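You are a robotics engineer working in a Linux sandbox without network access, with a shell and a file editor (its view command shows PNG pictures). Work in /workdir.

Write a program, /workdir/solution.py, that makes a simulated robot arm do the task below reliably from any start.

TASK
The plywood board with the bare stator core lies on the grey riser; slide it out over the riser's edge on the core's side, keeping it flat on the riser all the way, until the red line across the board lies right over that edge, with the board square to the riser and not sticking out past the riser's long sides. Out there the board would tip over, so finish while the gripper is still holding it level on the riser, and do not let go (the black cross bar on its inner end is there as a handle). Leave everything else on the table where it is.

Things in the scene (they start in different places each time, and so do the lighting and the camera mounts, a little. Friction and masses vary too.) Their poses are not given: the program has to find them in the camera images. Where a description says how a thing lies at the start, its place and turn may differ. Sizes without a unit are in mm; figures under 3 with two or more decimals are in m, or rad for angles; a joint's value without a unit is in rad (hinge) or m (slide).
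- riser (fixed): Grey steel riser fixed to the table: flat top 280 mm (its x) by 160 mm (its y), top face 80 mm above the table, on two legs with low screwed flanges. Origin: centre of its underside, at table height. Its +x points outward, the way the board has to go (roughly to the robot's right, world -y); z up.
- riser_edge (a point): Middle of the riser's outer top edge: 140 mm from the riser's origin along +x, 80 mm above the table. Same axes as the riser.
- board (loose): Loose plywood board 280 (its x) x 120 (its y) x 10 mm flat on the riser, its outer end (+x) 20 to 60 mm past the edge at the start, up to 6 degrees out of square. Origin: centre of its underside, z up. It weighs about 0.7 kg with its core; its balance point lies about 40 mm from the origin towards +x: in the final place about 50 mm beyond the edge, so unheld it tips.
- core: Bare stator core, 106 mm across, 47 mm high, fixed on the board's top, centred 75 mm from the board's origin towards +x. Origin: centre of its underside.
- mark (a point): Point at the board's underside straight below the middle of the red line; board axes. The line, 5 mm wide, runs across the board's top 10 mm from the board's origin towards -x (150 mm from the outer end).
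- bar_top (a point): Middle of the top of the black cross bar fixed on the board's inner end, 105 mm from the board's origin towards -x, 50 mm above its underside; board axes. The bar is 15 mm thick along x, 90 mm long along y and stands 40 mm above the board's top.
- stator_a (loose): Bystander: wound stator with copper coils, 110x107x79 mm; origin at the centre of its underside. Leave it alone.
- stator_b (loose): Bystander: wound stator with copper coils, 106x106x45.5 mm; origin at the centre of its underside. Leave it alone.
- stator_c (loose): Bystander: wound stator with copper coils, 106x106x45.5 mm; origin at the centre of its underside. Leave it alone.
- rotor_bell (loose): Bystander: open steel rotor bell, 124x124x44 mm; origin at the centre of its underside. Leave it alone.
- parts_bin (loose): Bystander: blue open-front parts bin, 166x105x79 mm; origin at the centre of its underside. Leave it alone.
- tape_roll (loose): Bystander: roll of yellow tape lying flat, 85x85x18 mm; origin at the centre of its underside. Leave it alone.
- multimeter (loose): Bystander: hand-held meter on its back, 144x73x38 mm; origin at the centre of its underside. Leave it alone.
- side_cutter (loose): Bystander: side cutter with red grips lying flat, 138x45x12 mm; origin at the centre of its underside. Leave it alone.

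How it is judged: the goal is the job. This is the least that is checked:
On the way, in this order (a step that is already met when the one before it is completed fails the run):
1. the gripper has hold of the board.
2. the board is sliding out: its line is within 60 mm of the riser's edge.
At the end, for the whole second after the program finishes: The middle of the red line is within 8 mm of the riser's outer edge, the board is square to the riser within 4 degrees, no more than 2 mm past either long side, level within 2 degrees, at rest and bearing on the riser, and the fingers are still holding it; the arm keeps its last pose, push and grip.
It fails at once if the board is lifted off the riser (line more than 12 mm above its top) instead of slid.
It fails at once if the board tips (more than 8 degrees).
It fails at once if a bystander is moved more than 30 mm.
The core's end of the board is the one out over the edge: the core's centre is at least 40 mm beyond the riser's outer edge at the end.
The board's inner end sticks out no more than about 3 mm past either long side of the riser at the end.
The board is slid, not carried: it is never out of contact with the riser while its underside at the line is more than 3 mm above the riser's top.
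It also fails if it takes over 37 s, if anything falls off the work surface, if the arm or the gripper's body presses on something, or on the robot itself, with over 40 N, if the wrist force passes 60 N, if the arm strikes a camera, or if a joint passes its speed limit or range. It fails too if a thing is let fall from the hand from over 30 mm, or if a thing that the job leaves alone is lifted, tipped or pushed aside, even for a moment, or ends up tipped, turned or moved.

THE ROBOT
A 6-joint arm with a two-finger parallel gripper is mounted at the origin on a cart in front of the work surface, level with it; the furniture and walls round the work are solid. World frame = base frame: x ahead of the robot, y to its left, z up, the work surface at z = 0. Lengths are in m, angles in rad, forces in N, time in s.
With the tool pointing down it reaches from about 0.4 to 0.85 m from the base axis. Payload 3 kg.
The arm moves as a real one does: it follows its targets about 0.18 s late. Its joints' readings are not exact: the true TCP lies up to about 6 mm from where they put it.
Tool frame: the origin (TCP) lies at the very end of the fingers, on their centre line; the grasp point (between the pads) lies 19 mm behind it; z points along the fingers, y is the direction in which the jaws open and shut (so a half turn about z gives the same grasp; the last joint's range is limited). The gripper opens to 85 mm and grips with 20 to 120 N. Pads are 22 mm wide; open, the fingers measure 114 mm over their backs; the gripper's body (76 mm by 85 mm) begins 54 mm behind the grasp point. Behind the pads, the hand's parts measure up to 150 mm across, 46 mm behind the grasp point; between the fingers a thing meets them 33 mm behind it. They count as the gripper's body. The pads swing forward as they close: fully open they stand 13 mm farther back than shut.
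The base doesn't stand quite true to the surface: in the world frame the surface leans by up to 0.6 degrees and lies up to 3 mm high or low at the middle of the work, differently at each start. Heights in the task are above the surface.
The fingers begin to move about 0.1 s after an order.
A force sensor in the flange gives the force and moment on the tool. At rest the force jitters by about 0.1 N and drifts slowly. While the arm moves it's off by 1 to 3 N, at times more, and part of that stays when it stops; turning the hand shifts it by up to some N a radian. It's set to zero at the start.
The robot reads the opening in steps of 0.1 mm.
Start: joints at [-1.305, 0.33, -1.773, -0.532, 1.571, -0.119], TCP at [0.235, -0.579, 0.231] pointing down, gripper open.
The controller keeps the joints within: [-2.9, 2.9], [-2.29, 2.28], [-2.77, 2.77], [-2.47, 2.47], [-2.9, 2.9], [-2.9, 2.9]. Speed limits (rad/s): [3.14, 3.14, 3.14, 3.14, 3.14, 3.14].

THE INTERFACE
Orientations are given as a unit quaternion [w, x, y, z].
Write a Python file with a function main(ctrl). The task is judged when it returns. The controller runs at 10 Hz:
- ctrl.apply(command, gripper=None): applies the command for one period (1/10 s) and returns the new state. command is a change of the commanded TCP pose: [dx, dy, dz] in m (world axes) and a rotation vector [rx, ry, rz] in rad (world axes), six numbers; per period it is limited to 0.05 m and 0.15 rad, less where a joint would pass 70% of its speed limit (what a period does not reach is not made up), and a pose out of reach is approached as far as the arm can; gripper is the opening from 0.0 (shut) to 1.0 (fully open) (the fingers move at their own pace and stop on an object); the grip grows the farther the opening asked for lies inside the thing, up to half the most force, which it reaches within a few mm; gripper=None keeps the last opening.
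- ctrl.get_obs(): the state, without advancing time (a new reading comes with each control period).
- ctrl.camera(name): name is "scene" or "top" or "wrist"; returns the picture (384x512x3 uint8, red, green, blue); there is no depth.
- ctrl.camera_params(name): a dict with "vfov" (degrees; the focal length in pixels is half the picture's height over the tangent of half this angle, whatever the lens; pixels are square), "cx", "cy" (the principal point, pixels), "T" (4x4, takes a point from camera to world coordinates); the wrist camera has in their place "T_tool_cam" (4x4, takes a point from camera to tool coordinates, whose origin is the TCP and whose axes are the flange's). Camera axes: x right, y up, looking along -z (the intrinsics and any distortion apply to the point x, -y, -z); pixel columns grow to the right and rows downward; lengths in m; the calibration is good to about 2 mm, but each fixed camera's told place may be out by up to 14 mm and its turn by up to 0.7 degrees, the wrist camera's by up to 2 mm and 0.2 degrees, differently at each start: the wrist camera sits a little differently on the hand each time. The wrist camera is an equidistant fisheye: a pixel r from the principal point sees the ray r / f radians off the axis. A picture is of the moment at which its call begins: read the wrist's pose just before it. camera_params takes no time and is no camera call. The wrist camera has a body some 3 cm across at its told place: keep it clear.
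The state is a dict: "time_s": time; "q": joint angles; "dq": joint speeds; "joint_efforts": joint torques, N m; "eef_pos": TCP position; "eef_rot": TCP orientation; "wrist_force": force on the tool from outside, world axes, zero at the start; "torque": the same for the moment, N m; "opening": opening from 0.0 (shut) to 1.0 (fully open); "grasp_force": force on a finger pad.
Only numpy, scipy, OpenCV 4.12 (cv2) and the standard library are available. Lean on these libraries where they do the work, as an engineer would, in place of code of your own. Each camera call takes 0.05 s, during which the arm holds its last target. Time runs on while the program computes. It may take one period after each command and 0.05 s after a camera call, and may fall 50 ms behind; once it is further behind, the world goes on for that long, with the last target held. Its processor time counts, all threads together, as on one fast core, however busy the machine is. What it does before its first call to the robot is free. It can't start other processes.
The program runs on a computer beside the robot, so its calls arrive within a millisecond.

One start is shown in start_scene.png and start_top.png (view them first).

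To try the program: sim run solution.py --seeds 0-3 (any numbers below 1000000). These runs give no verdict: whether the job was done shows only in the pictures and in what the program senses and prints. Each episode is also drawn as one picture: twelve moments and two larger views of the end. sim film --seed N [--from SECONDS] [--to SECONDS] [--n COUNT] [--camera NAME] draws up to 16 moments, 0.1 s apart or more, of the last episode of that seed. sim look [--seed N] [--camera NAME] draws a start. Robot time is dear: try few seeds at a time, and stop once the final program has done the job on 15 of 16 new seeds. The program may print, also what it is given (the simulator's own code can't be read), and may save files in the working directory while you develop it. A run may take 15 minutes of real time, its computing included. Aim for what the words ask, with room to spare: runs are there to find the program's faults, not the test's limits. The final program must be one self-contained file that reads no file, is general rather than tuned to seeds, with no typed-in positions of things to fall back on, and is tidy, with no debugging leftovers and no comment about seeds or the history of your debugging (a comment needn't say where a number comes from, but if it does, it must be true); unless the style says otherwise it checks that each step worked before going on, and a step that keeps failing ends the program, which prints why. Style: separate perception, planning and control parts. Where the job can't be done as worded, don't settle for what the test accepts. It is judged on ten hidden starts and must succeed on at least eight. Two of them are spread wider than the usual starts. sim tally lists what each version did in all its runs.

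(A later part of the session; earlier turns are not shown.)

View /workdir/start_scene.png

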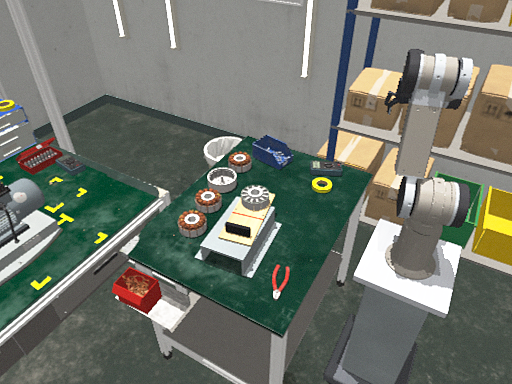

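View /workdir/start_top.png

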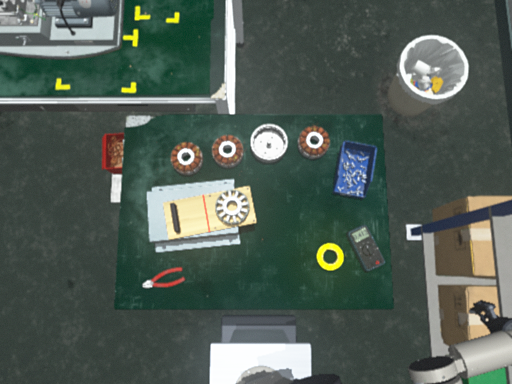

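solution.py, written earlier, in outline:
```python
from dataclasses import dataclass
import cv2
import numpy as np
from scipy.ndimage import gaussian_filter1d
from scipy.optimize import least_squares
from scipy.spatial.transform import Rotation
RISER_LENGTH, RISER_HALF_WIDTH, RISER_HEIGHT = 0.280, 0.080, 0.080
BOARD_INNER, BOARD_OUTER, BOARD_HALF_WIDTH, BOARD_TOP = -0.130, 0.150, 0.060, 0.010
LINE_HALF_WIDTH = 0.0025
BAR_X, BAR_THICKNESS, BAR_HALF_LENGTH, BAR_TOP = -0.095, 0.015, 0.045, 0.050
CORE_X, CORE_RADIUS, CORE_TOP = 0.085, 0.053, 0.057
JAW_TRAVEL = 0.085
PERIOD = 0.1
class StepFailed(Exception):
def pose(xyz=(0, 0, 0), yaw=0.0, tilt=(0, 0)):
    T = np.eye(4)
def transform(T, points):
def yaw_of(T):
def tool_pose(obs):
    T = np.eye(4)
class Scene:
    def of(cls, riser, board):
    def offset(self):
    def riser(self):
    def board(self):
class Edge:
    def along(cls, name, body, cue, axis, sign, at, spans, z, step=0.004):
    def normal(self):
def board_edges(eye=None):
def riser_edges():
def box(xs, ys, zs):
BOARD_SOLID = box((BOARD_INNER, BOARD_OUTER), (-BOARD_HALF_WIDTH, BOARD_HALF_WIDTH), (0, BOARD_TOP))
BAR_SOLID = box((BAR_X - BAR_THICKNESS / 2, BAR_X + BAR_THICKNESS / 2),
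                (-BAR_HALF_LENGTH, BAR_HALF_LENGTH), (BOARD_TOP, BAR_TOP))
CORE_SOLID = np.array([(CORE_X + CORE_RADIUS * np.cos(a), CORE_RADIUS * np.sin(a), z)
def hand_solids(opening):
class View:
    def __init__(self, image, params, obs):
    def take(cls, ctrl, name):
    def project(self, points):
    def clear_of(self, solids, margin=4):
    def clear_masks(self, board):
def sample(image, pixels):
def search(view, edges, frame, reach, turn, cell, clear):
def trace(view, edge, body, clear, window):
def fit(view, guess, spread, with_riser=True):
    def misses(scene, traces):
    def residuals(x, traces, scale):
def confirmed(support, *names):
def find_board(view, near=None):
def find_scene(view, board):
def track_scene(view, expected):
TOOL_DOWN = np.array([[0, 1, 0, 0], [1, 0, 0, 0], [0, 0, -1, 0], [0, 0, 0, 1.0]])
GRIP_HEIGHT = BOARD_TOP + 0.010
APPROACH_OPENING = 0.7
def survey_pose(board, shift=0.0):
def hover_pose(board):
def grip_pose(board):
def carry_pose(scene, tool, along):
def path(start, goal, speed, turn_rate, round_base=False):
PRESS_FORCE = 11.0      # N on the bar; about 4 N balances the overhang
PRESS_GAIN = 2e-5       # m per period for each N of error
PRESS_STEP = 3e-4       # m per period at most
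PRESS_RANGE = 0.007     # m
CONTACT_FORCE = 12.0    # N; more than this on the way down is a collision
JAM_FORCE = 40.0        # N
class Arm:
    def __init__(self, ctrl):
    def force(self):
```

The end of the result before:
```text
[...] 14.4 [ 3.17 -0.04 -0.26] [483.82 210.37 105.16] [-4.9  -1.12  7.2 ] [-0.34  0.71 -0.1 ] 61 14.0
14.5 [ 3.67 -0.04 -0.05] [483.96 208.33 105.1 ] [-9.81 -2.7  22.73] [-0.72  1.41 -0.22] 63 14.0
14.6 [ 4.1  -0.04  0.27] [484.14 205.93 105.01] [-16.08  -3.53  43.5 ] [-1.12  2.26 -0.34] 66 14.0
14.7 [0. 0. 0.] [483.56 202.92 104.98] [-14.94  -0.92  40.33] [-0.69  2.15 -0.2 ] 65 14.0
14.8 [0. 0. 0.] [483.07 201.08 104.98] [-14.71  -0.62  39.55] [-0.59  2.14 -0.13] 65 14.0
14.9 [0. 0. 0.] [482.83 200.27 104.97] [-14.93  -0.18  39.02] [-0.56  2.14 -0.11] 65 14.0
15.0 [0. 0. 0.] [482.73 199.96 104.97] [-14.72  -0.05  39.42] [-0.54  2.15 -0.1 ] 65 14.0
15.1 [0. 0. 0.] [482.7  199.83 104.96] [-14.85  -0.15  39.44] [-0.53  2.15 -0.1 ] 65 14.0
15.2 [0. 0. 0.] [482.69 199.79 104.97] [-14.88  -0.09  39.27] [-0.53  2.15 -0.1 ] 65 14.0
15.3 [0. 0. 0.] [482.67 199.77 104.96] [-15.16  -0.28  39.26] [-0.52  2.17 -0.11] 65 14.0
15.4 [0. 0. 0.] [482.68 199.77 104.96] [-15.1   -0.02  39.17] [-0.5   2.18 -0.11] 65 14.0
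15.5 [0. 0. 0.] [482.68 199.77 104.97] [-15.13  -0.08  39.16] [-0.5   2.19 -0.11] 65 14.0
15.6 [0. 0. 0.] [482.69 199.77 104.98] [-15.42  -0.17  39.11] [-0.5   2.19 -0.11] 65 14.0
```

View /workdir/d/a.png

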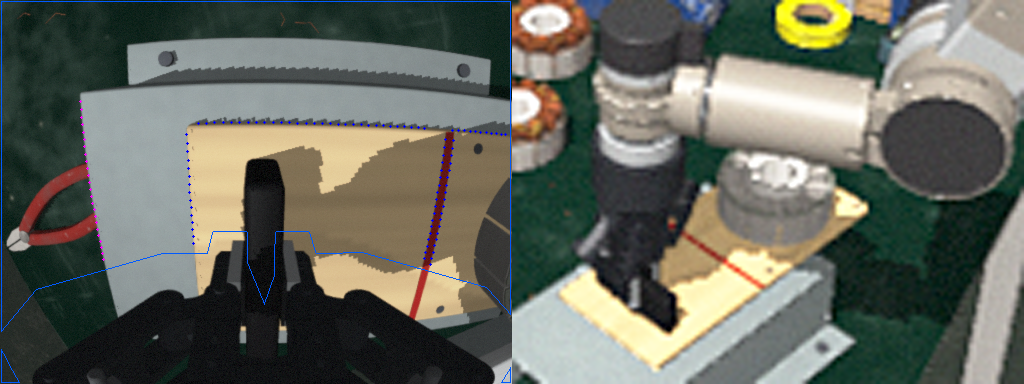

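```bash
cd /workdir; cat > j.py <<'E'
import pickle,glob,sys,numpy as np
from solution import *
np.set_printoptions(precision=2,suppress=True,linewidth=220)
L=pickle.load(open(sorted(glob.glob('d/run_*.pkl'))[-1],'rb'))
T=tool_pose(L['pics'][0][3]); q0=None
for c,o in L['obs']:
    T[:3,3]+=c[:3];T[:3,:3]=Rotation.from_rotvec(c[3:]).as_matrix()@T[:3,:3]
    M=tool_pose(o)
    if o['time_s']>float(sys.argv[1]):
        if q0 is None:q0=o['q']
        print(f"{o['time_s']:.1f}",f"{T[2,3]*1e3:.2f}",(M[:3,3]-T[:3,3])*1e3,Rotation.from_matrix(M[:3,:3]@T[:3,:3].T).as_rotvec()*1e3,(o['q']-q0)*1e3,o['joint_efforts'][:5],f"{o['wrist_force'][2]:.1f}")
E
python3 j.py 6.4
```

```text
6.5 161.63 [-12.5  -12.22  13.19] [-8.88  8.93  3.78] [0. 0. 0. 0. 0. 0.] [ 15.69   0.76  36.22 -13.9    1.1 ] 0.8
6.6 159.09 [-9.43 -8.58  6.99] [-8.87  8.41  3.79] [  7.24  35.36   7.35 -28.75   0.02   7.24] [ 15.38  -2.68  36.6  -13.74   1.36] -0.9
6.7 159.09 [-5.42 -4.67  2.51] [-6.69  5.29  2.45] [ 11.69  58.28  15.03 -47.6    1.27  13.02] [ 15.26  -4.9   35.22 -13.18   1.47] -1.1
6.8 159.09 [-2.84 -2.38  0.87] [-4.21  2.65  1.63] [ 13.76  69.72  20.39 -56.9    2.9   15.91] [ 15.28  -4.52  34.86 -13.23   1.53] -0.3
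6.9 159.09 [-1.51 -1.32  0.4 ] [-2.81  1.08  1.03] [ 14.58  74.61  23.2  -60.88   3.8   17.33] [ 15.3   -4.06  34.79 -13.26   1.52] 0.5
7.0 159.09 [-0.83 -0.82  0.32] [-1.97  0.19  0.62] [ 14.87  76.65  24.65 -62.56   4.36  18.04] [ 15.32  -3.84  34.77 -13.28   1.52] 0.4
7.1 159.09 [-0.46 -0.57  0.37] [-1.42 -0.33  0.36] [ 14.97  77.52  25.44 -63.3    4.73  18.4 ] [ 15.32  -3.77  34.78 -13.29   1.53] 0.4
7.2 157.82 [-0.17 -0.41  1.62] [-0.99 -0.76  0.14] [ 15.02  78.31  25.91 -64.16   5.02  18.67] [ 15.3   -3.14  34.33 -13.46   1.52] 0.4
7.3 154.33 [ 0.27 -0.28  4.64] [-0.58 -1.64  0.08] [ 15.06  80.55  25.91 -67.39   5.16  18.79] [ 15.27  -2.17  29.31 -13.76   1.52] -0.0
7.4 149.13 [1.44 0.03 8.65] [ 0.21 -4.08  0.02] [ 15.13  86.36  25.91 -75.79   5.21  18.94] [ 15.27  -1.6   16.18 -13.97   1.54] 0.6
7.5 142.70 [ 3.2   0.52 12.84] [ 1.35 -7.81  0.01] [ 15.23  96.31  25.48 -90.13   5.24  19.08] [ 15.44  -0.12  -0.29 -13.64   1.53] 1.4
7.6 135.53 [ 2.45  0.28 13.84] [ 0.87 -5.96 -0.04] [  15.38  110.15   18.29 -109.31    5.26   19.3 ] [ 15.29  -1.56   1.87 -14.21   1.52] 0.4
7.7 128.12 [ 1.57  0.01 13.94] [ 0.28 -3.89 -0.02] [  15.56  127.03   10.1  -132.29    5.25   19.5 ] [ 15.3   -1.91   1.65 -14.18   1.52] -0.1
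7.8 120.95 [ 1.02 -0.14 13.6 ] [-0.04 -2.65 -0.03] [  15.75  145.76    2.54 -157.36    5.26   19.73] [ 15.31  -2.46   1.34 -14.12   1.52] 0.3
7.9 114.52 [ 0.66 -0.23 12.64] [-0.24 -1.89 -0.04] [  15.95  165.14   -4.18 -182.72    5.26   19.97] [ 15.32  -3.23   1.05 -14.03   1.51] 0.4
8.0 109.32 [ 0.45 -0.27 11.  ] [-0.34 -1.47 -0.07] [  16.12  183.81   -9.82 -206.65    5.26   20.19] [ 15.34  -4.21   0.8  -13.87   1.49] 0.8
8.1 105.84 [ 0.28 -0.28  8.57] [-0.41 -1.21 -0.07] [  16.29  200.3   -14.29 -227.36    5.25   20.37] [ 15.35  -5.34   0.59 -13.68   1.47] 0.8
8.2 104.57 [ 0.15 -0.27  5.34] [-0.44 -1.04 -0.08] [  16.41  213.05  -17.48 -243.15    5.26   20.5 ] [ 15.36  -6.62   0.46 -13.43   1.45] 0.5
8.3 104.57 [ 0.08 -0.25  2.61] [-0.45 -1.01 -0.1 ] [  16.48  220.9   -19.32 -252.81    5.25   20.6 ] [ 15.35  -7.15   0.3  -13.27   1.44] 0.2
8.4 104.57 [ 0.05 -0.22  1.37] [-0.41 -1.07 -0.07] [  16.54  224.52  -20.16 -257.33    5.28   20.63] [ 15.33  -6.84   0.1  -13.28   1.41] 0.4
8.5 104.57 [ 0.05 -0.22  0.89] [-0.41 -1.12 -0.12] [  16.54  225.94  -20.51 -259.16    5.27   20.68] [ 15.31  -6.58  -0.   -13.28   1.4 ] 0.6
8.6 104.57 [ 0.04 -0.22  0.71] [-0.41 -1.14 -0.09] [  16.56  226.46  -20.65 -259.83    5.26   20.66] [ 15.31  -6.47  -0.04 -13.29   1.38] 0.4
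8.7 104.57 [ 0.03 -0.22  0.65] [-0.42 -1.16 -0.08] [  16.56  226.64  -20.72 -260.09    5.25   20.66] [ 15.3   -6.44  -0.05 -13.3    1.36] 0.0
8.8 104.57 [ 0.02 -0.22  0.62] [-0.42 -1.13 -0.09] [  16.56  226.71  -20.73 -260.16    5.26   20.67] [ 15.3   -6.43  -0.06 -13.31   1.34] 0.6
8.9 104.57 [ 0.02 -0.22  0.6 ] [-0.44 -1.1  -0.09] [  16.56  226.75  -20.74 -260.17    5.25   20.67] [ 15.28  -6.43  -0.13 -13.3    1.33] 0.3
9.0 104.57 [ 0.02 -0.23  0.59] [-0.45 -1.1  -0.1 ] [  16.55  226.77  -20.73 -260.17    5.24   20.67] [ 15.27  -6.42  -0.16 -13.29   1.31] 0.1
9.1 104.57 [ 0.01 -0.18  0.6 ] [-0.21 -1.07 -0.09] [  16.56  226.78  -20.74 -260.22    5.47   20.66] [ 15.27  -6.44  -0.21 -13.28   1.29] 1.2
9.2 104.57 [0.16 0.03 0.82] [ 0.4  -1.86  0.03] [  16.69  226.78  -20.74 -261.16    5.83   20.68] [ 15.12  -6.39  -0.28 -11.27   0.96] 1.7
9.3 104.57 [0.16 0.03 0.82] [ 0.41 -1.85  0.05] [  16.68  226.77  -20.74 -261.14    5.85   20.66] [ 14.95  -6.39  -0.33 -10.63   0.85] 1.4
9.4 104.57 [0.16 0.03 0.81] [ 0.41 -1.85  0.05] [  16.69  226.78  -20.75 -261.15    5.85   20.67] [14.77 -6.39 -0.38 -9.97  0.74] 1.6
9.5 104.57 [0.18 0.03 0.83] [ 0.42 -1.91  0.05] [  16.68  226.76  -20.72 -261.17    5.84   20.66] [14.6  -6.38 -0.43 -9.33  0.62] 1.8
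9.6 104.57 [0.17 0.02 0.82] [ 0.4  -1.88  0.04] [  16.67  226.77  -20.74 -261.16    5.83   20.66] [14.42 -6.39 -0.48 -8.69  0.51] 1.6
9.7 104.57 [0.17 0.03 0.83] [ 0.42 -1.89  0.04] [  16.67  226.77  -20.73 -261.17    5.84   20.66] [14.25 -6.39 -0.53 -8.05  0.39] 1.4
9.8 104.57 [0.17 0.02 0.82] [ 0.4  -1.88  0.04] [  16.68  226.76  -20.74 -261.16    5.84   20.66] [14.07 -6.39 -0.58 -7.41  0.29] 1.7
9.9 104.57 [0.16 0.03 0.83] [ 0.41 -1.88  0.05] [  16.69  226.76  -20.74 -261.16    5.84   20.66] [13.9  -6.4  -0.62 -6.77  0.17] 1.5
10.0 104.38 [0.16 0.03 1.01] [ 0.42 -1.86  0.06] [  16.68  226.76  -20.73 -261.14    5.85   20.65] [13.73 -5.42 -0.76 -6.34  0.06] 1.9
10.1 104.19 [0.16 0.03 1.19] [ 0.41 -1.85  0.06] [  16.68  226.77  -20.74 -261.15    5.85   20.65] [13.54 -2.57 -1.1  -6.46 -0.05] 1.6
10.2 104.00 [0.18 0.03 1.36] [ 0.41 -1.87  0.04] [  16.68  226.84  -20.71 -261.2     5.84   20.66] [13.37 -2.86 -1.61 -7.1  -0.16] 7.6
10.3 103.94 [0.21 0.04 1.4 ] [ 0.39 -1.9   0.06] [  16.69  227.01  -20.65 -261.34    5.82   20.66] [13.34  2.46 -1.95 -7.96 -0.18] 20.9
10.4 104.13 [0.21 0.04 1.19] [ 0.4  -1.89  0.03] [  16.69  227.04  -20.64 -261.35    5.83   20.68] [13.34  2.91 -2.04 -8.32 -0.19] 22.4
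10.5 104.36 [0.22 0.03 0.97] [ 0.4  -1.92  0.02] [  16.67  227.04  -20.64 -261.37    5.82   20.67] [13.35  0.72 -1.84 -7.89 -0.18] 22.2
10.6 104.58 [0.2  0.04 0.73] [ 0.4  -1.88  0.06] [  16.69  227.04  -20.65 -261.35    5.83   20.65] [13.35 -2.65 -1.51 -6.98 -0.18] 21.8
10.7 104.80 [0.21 0.04 0.53] [ 0.39 -1.91  0.04] [  16.68  227.04  -20.64 -261.35    5.81   20.67] [13.35 -6.39 -1.13 -5.87 -0.18] 22.2
10.8 105.02 [0.21 0.04 0.3 ] [ 0.38 -1.91  0.03] [  16.68  227.03  -20.64 -261.35    5.81   20.68] [ 13.34 -10.28  -0.71  -4.68  -0.18] 22.2
10.9 105.25 [0.22 0.04 0.08] [ 0.4  -1.92  0.05] [  16.68  227.04  -20.64 -261.37    5.82   20.65] [ 13.34 -14.25  -0.29  -3.45  -0.18] 22.1
11.0 105.47 [ 0.21  0.04 -0.14] [ 0.4  -1.9   0.04] [  16.69  227.04  -20.63 -261.35    5.83   20.67] [ 13.34 -18.25   0.15  -2.21  -0.18] 22.1
11.1 105.69 [ 0.21  0.04 -0.37] [ 0.38 -1.89  0.06] [  16.7   227.04  -20.64 -261.34    5.81   20.66] [ 13.34 -22.25   0.58  -0.96  -0.18] 22.1
11.2 105.91 [ 0.2   0.04 -0.6 ] [ 0.38 -1.87  0.06] [  16.69  227.04  -20.66 -261.34    5.81   20.65] [ 13.35 -26.24   1.02   0.29  -0.19] 22.1
11.3 106.13 [ 0.21  0.04 -0.8 ] [ 0.4  -1.92  0.06] [  16.69  227.02  -20.65 -261.36    5.82   20.65] [ 13.35 -30.23   1.45   1.54  -0.18] 22.0
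11.4 106.35 [ 0.2   0.04 -1.03] [ 0.39 -1.89  0.06] [  16.7   227.04  -20.64 -261.34    5.82   20.66] [ 13.35 -34.2    1.88   2.79  -0.18] 22.2
11.5 106.58 [ 0.21  0.05 -1.25] [ 0.4  -1.89  0.07] [  16.7   227.04  -20.63 -261.34    5.83   20.65] [ 13.34 -38.18   2.33   4.04  -0.19] 22.1
11.6 106.80 [ 0.21  0.03 -1.47] [ 0.4  -1.9   0.03] [  16.67  227.02  -20.64 -261.33    5.83   20.66] [ 13.34 -42.18   2.78   5.29  -0.18] 22.1
11.7 107.02 [ 0.21  0.04 -1.69] [ 0.4  -1.9   0.05] [  16.69  227.03  -20.63 -261.34    5.82   20.66] [ 13.34 -46.15   3.22   6.55  -0.18] 22.1
11.8 107.24 [ 0.19  0.03 -1.93] [ 0.35 -1.73  0.05] [  16.68  227.    -20.55 -261.04    5.83   20.66] [ 13.34 -50.14   3.67   6.73  -0.19] 27.5
11.9 107.54 [ 0.19  0.03 -2.24] [ 0.33 -1.69  0.04] [  16.68  227.01  -20.56 -261.02    5.82   20.66] [ 13.35 -54.52   4.15   8.39  -0.19] 27.9
12.0 107.84 [-0.02 -0.   -2.5 ] [ 0.22 -0.95  0.07] [  16.69  226.31  -20.55 -259.57    5.92   20.64] [ 13.34 -52.67   4.72   7.13  -0.19] 16.9
12.1 107.96 [-0.23 -0.04 -2.63] [ 0.02 -0.22  0.1 ] [  16.72  225.74  -20.58 -258.28    5.93   20.65] [ 13.35 -53.84   5.22   6.63  -0.19] 14.4
12.2 108.03 [-0.36 -0.07 -2.68] [-0.14  0.25  0.12] [  16.74  225.31  -20.58 -257.36    5.91   20.64] [ 13.35 -54.58   5.57   6.31  -0.18] 13.7
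12.3 108.08 [-0.46 -0.1  -2.74] [-0.25  0.6   0.15] [  16.75  225.06  -20.59 -256.75    5.91   20.63] [ 13.35 -55.05   5.8    6.13  -0.19] 12.6
12.5 108.11 [-0.08  0.18 -2.75] [-0.3   0.89 -2.26] [  16.76  224.79  -20.6  -256.2     5.91   20.62] [ 13.02 -56.31   4.58   5.64  -0.19] 10.8
12.6 108.09 [ 1.07  0.95 -2.72] [-0.37  1.19 -8.82] [  16.77  224.51  -20.67 -255.72    5.87   20.62] [ 11.72 -60.58  -1.68   3.89  -0.19] 4.2
12.7 107.92 [ 1.97  1.84 -2.54] [ -0.62   2.22 -17.45] [  16.75  222.49  -23.01 -255.02    5.85   19.56] [  8.4  -64.83  -1.57   2.56  -0.27] -0.2
12.8 107.67 [ 1.95  2.63 -2.15] [ -1.03   3.82 -18.62] [  16.75  217.65  -29.2  -254.72    5.91    8.98] [  2.85 -66.25   0.27  -0.56  -0.37] -4.0
12.9 107.34 [ 1.72  3.4  -1.73] [ -1.58   5.64 -19.3 ] [  16.74  212.17  -36.57 -254.71    5.9    -3.14] [ -4.87 -65.81   0.26  -7.79  -0.49] -4.3
13.0 107.01 [ 1.34  4.14 -1.43] [ -2.03   7.05 -18.48] [  16.74  206.85  -44.9  -256.23    5.88  -16.75] [-14.75 -64.63  -0.28 -14.25  -0.58] -4.3
13.1 106.68 [ 1.54  4.49 -0.65] [ -1.29   4.8  -17.27] [  15.82  202.34  -54.34 -263.52    5.95  -30.62] [-16.56 -65.66   0.93 -14.34  -0.69] -5.9
13.2 106.36 [ 1.88  3.61 -0.02] [ -0.74   2.86 -16.06] [  12.89  198.32  -63.24 -270.4     5.95  -44.44] [-16.08 -65.48   1.02 -14.39  -0.79] -6.5
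13.3 106.04 [1.75 2.51 0.4 ] [ -0.39   1.49 -13.24] [  10.15  195.01  -71.12 -276.36    5.94  -56.57] [-15.93 -65.11   1.14 -14.37  -0.9 ] -6.1
13.4 105.74 [1.1  1.39 0.7 ] [-0.17  0.49 -8.3 ] [   8.16  192.69  -77.24 -281.13    5.93  -65.92] [-15.9  -64.5    1.17 -14.26  -0.99] -6.0
13.5 105.44 [0.42 0.55 0.9 ] [-0.04 -0.19 -3.71] [   6.98  191.6   -81.06 -284.54    5.92  -71.69] [-15.92 -64.13   1.11 -14.19  -1.1 ] -5.2
13.6 105.14 [0.14 0.15 1.05] [ 0.05 -0.66 -1.59] [   6.38  191.52  -82.95 -286.8     5.91  -74.4 ] [-15.98 -62.09   0.94 -14.17  -1.2 ] -5.1
13.7 104.84 [0.11 0.01 1.38] [ 0.26 -1.33 -0.79] [   6.12  191.53  -83.83 -288.39    5.94  -75.46] [-16.03 -56.35   0.96 -14.23  -1.29] -4.9
13.8 104.54 [ 0.16 -0.04  1.79] [ 0.47 -2.05 -0.48] [   6.    191.52  -84.35 -289.65    5.95  -75.9 ] [-15.89 -48.26   1.23 -14.41  -1.4 ] -5.5
13.9 104.24 [ 0.27 -0.07  2.23] [ 0.68 -2.87 -0.36] [   5.9   191.51  -84.7  -290.84    5.93  -76.11] [-15.62 -37.86   1.47 -14.57  -1.49] -5.8
14.0 103.93 [0.59 0.35 2.79] [ 1.03 -4.1  -0.22] [   5.83  191.52  -85.02 -292.45    5.94  -76.35] [-15.78 -20.86   1.4  -14.62  -1.65] -6.3
14.1 103.62 [0.99 1.33 3.17] [ 1.25 -4.79 -0.15] [   5.45  191.5   -85.71 -293.84    5.97  -76.87] [-16.2   -9.79   0.87 -14.44  -1.75] -5.4
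14.2 103.30 [1.38 2.46 3.29] [ 1.28 -5.06 -0.04] [   4.19  191.5   -87.48 -295.87    5.94  -78.35] [-16.34  -1.66   0.43 -14.32  -1.85] -4.8
14.3 102.98 [1.6  3.52 2.74] [ 0.96 -4.16 -0.03] [   1.86  192.15  -90.61 -298.7     5.91  -80.83] [-16.58  -6.35  -0.25 -14.03  -1.93] -2.9
14.4 102.67 [2.18 4.74 2.49] [ 1.1  -4.46 -0.07] [  -1.39  192.34  -94.6  -303.17    6.01  -84.21] [-18.22  -8.9   -4.22 -11.42  -2.  ] 7.9
14.5 102.57 [3.35 6.22 2.53] [ 1.8  -6.59  0.1 ] [  -5.31  192.25  -98.84 -309.55    6.19  -88.5 ] [-20.66 -23.08 -10.33  -7.45  -2.  ] 23.4
14.6 102.78 [4.69 7.75 2.23] [ 2.55 -8.85  0.41] [  -9.96  192.16 -103.53 -316.5     6.42  -93.69] [-23.49 -42.   -18.1   -2.99  -1.98] 44.3
14.7 102.78 [4.11 4.74 2.2 ] [ 2.48 -9.36  1.19] [ -15.25  189.62 -109.54 -320.42    6.33  -99.76] [-21.74 -37.5  -17.49  -3.09  -1.96] 41.1
14.8 102.78 [3.62 2.91 2.2 ] [ 2.4  -9.36  1.4 ] [ -18.43  187.7  -113.32 -322.24    6.32 -103.16] [-21.62 -37.46 -17.49  -3.11  -1.94] 40.3
14.9 102.78 [3.38 2.1  2.19] [ 2.36 -9.33  1.5 ] [ -19.84  186.84 -115.02 -323.03    6.31 -104.66] [-21.68 -37.57 -17.56  -3.13  -1.94] 39.8
15.0 102.78 [3.28 1.78 2.19] [ 2.35 -9.32  1.55] [ -20.38  186.5  -115.71 -323.36    6.32 -105.26] [-21.71 -37.64 -17.61  -3.15  -1.94] 40.2
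15.1 102.78 [3.25 1.66 2.19] [ 2.35 -9.31  1.56] [ -20.6   186.37 -115.96 -323.48    6.32 -105.48] [-21.72 -37.66 -17.64  -3.15  -1.94] 40.2
15.2 102.78 [3.24 1.61 2.19] [ 2.35 -9.33  1.57] [ -20.69  186.31 -116.06 -323.52    6.33 -105.58] [-21.72 -37.68 -17.64  -3.15  -1.93] 40.1
15.3 102.78 [3.22 1.59 2.18] [ 2.34 -9.29  1.57] [ -20.71  186.3  -116.11 -323.53    6.33 -105.61] [-21.74 -37.69 -17.66  -3.14  -1.94] 40.1
15.4 102.78 [3.22 1.6  2.18] [ 2.35 -9.31  1.58] [ -20.7   186.31 -116.1  -323.55    6.32 -105.6 ] [-21.78 -37.75 -17.69  -3.15  -1.94] 40.0
15.5 102.78 [3.23 1.59 2.19] [ 2.34 -9.33  1.57] [ -20.71  186.29 -116.11 -323.56    6.31 -105.61] [-21.78 -37.75 -17.7   -3.15  -1.93] 40.0
15.6 102.78 [3.24 1.59 2.2 ] [ 2.35 -9.35  1.58] [ -20.71  186.29 -116.09 -323.56    6.32 -105.62] [-21.78 -37.75 -17.7   -3.15  -1.94] 39.9
```

```bash
cd /workdir; cat > exp.txt <<'E'

GRIP_HEIGHT=BOARD_TOP+0.018
def main(ctrl):
    arm=Arm(ctrl); sc=survey(ctrl,arm); sc=grip_bar(ctrl,arm,sc)
    def pr(t): o=arm.obs; print(t,f"z {o['eef_pos'][2]*1e3:.2f} cmd {arm.sent[2,3]*1e3:.2f} gap {o['opening']*85:.1f} grip {o['grasp_force']:.1f}",arm.force.round(1))
    for g in (8,10,11,12,13,13.5,14,14.5,15,15.5,16,15,14.5,14,13.5):
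        arm.wait(.3,g/85); pr(g)
    arm.wait(.4,16/85)
    g=15.5
    for want in (6,12,22):
        while arm.obs['grasp_force']<want and g>8:
            g-=.2; arm.wait(.2,g/85)
        pr(f'cmd {g:.1f}')
        for i in range(18):
            if arm.force[2]<35: arm.target=pose((0,0,-.0002))@arm.target
            arm.step(); pr('  ')
E
cat solution.py exp.txt > dev.py; sim run dev.py --seeds 2
```

```text
seed 2: ran (22.91 s, 0.71 s of it while the program computed)
  peaks (forces smoothed over 0.04 s; joint_speed as a share of its limit): {'wrist_N': 39.99, 'joint_speed': 0.22}
  printed:
    8 z 113.42 cmd 112.57 gap 13.6 grip 60.5 [-0.2 -0.3  1.6]
    10 z 113.43 cmd 112.57 gap 13.6 grip 60.5 [ 0.1 -0.2  1.8]
    11 z 113.43 cmd 112.57 gap 13.6 grip 60.5 [-0.   0.1  1.7]
    12 z 113.43 cmd 112.57 gap 13.6 grip 60.5 [-0.  -0.2  1.8]
    13 z 113.44 cmd 112.57 gap 13.6 grip 60.5 [-0.1 -0.2  1.7]
    13.5 z 113.43 cmd 112.57 gap 13.7 grip 55.5 [ 1.   0.  -0.2]
    14 z 113.39 cmd 112.57 gap 14.1 grip 36.0 [ 0.1  0.  -2.6]
    14.5 z 113.39 cmd 112.57 gap 14.6 grip 16.5 [-0.1 -0.6 -3.2]
    15 z 113.41 cmd 112.57 gap 15.0 grip 0.0 [-0.3 -0.4 -0.2]
    15.5 z 113.42 cmd 112.57 gap 15.5 grip 0.0 [ 0.  -0.1 -0.1]
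    16 z 113.41 cmd 112.57 gap 16.0 grip 0.0 [-0.2 -0.2 -0.1]
    15 z 113.42 cmd 112.57 gap 15.0 grip 0.0 [-0.2 -0.   0.1]
    14.5 z 113.43 cmd 112.57 gap 14.7 grip 10.3 [-1.8 -0.8  3.9]
    14 z 113.46 cmd 112.57 gap 14.4 grip 22.3 [-2.3 -1.4  7.5]
    13.5 z 113.49 cmd 112.57 gap 14.2 grip 34.3 [-3.6 -2.2 11.5]
    cmd 14.5 z 113.44 cmd 112.57 gap 14.7 grip 10.4 [-1.6 -0.1  3.5]
       z 113.44 cmd 112.37 gap 14.7 grip 10.4 [-1.8 -0.   3.8]
       z 113.43 cmd 112.17 gap 14.7 grip 10.4 [-1.8 -0.1  3.8]
       z 113.43 cmd 111.97 gap 14.7 grip 10.4 [-2.2 -0.3  4. ]
       z 113.37 cmd 111.77 gap 14.7 grip 12.9 [-7.7 -2.4 22.8]
       z 113.35 cmd 111.57 gap 14.7 grip 13.7 [-9.7 -3.2 29.3]
       z 113.22 cmd 111.37 gap 14.7 grip 14.0 [-4.  -2.5 30.3]
       z 113.08 cmd 111.17 gap 14.7 grip 13.9 [-7.  -4.  29.2]
       z 112.84 cmd 110.97 gap 14.7 grip 13.7 [-4.3 -3.7 27.1]
       z 112.63 cmd 110.77 gap 14.7 grip 13.8 [-5.  -4.3 27.2]
       z 112.47 cmd 110.57 gap 14.7 grip 14.0 [-6.4 -5.1 28.7]
       z 112.29 cmd 110.37 gap 14.7 grip 14.1 [-6.9 -5.3 29.4]
       z 112.11 cmd 110.17 gap 14.7 grip 13.9 [-7.8 -5.2 27.2]
       z 111.94 cmd 109.97 gap 14.7 grip 14.2 [-7.6 -5.3 28.2]
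       z 111.92 cmd 109.77 gap 14.7 grip 14.5 [-9.  -6.3 30.4]
       z 111.75 cmd 109.57 gap 14.7 grip 14.6 [-8.5 -7.5 30.8]
       z 111.60 cmd 109.37 gap 14.7 grip 14.5 [-7.9 -7.8 29.5]
       z 111.49 cmd 109.17 gap 14.7 grip 14.8 [-9.3 -8.8 31.8]
       z 111.40 cmd 108.97 gap 14.7 grip 14.6 [-6.7 -8.  30.3]
    cmd 14.5 z 111.40 cmd 108.97 gap 14.7 grip 14.6 [-6.7 -8.  30.3]
       z 111.24 cmd 108.77 gap 14.7 grip 14.7 [-6.9 -9.3 30.4]
       z 111.06 cmd 108.57 gap 14.7 grip 14.3 [-5.9 -8.4 27.5]
       z 110.95 cmd 108.37 gap 14.7 grip 14.8 [-7.2 -8.9 30.9]
       z 110.86 cmd 108.17 gap 14.7 grip 14.5 [-5.7 -7.7 28.1]
       z 110.69 cmd 107.97 gap 14.7 grip 14.6 [-6.5 -8.5 28.7]
       z 110.51 cmd 107.77 gap 14.7 grip 15.3 [-8.3 -9.6 32.4]
       z 110.36 cmd 107.57 gap 14.7 grip 15.0 [-6.  -8.6 30.5]
       z 110.26 cmd 107.37 gap 14.7 grip 15.0 [-2.2 -7.3 30.8]
       z 110.05 cmd 107.17 gap 14.7 grip 15.5 [-3.  -7.3 32.3]
       z 109.87 cmd 106.97 gap 14.7 grip 15.6 [-5.2 -8.3 33.3]
       z 109.68 cmd 106.77 gap 14.7 grip 15.4 [-3.2 -7.2 31.5]
       z 109.49 cmd 106.57 gap 14.7 grip 15.9 [-3.9 -7.8 33.8]
       z 109.31 cmd 106.37 gap 14.7 grip 16.1 [-5.8 -8.5 34.7]
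       z 109.11 cmd 106.17 gap 14.7 grip 15.9 [-4.3 -6.1 32.5]
       z 108.92 cmd 105.97 gap 14.7 grip 16.0 [-5.2 -7.1 33. ]
       z 108.76 cmd 105.77 gap 14.7 grip 16.6 [-10.1  -9.   36.7]
       z 108.61 cmd 105.77 gap 14.7 grip 16.7 [-10.5  -9.7  36.8]
       z 108.58 cmd 105.77 gap 14.7 grip 16.6 [-10.7  -9.6  36.1]
    cmd 14.1 z 108.54 cmd 105.77 gap 14.6 grip 23.7 [-8.7 -8.7 37.9]
       z 108.54 cmd 105.77 gap 14.6 grip 23.7 [-8.5 -9.1 37.9]
       z 108.54 cmd 105.77 gap 14.6 grip 23.7 [-8.7 -8.9 38. ]
       z 108.54 cmd 105.77 gap 14.6 grip 23.7 [-8.6 -8.9 37.9]
       z 108.54 cmd 105.77 gap 14.6 grip 23.7 [-8.8 -8.9 38.1]
       z 108.54 cmd 105.77 gap 14.6 grip 23.7 [-8.6 -8.9 38.3]
       z 108.55 cmd 105.77 gap 14.6 grip 23.7 [-8.4 -8.9 38. ]
       z 108.54 cmd 105.77 gap 14.6 grip 23.7 [-8.6 -8.8 38. ]
       z 108.54 cmd 105.77 gap 14.6 grip 23.7 [-8.5 -8.9 38.2]
       z 108.54 cmd 105.77 gap 14.6 grip 23.7 [-8.5 -8.9 38.1]
       z 108.54 cmd 105.77 gap 14.6 grip 23.7 [-8.8 -9.  38.1]
       z 108.55 cmd 105.77 gap 14.6 grip 23.7 [-8.7 -9.  38.1]
       z 108.53 cmd 105.77 gap 14.6 grip 23.7 [-8.5 -8.9 38.2]
       z 108.54 cmd 105.77 gap 14.6 grip 23.7 [-8.6 -8.8 38. ]
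       z 108.54 cmd 105.77 gap 14.6 grip 23.7 [-8.7 -9.  38.3]
       z 108.55 cmd 105.77 gap 14.6 grip 23.7 [-8.7 -9.  38.1]
       z 108.54 cmd 105.77 gap 14.6 grip 23.7 [-8.6 -9.1 38.1]
       z 108.53 cmd 105.77 gap 14.6 grip 23.7 [-8.7 -8.9 37.9]
       z 108.54 cmd 105.77 gap 14.6 grip 23.7 [-8.6 -8.8 37.9]
seed 2 drawn, picture: /workdir/pics/film_5_2.png
1 run
```

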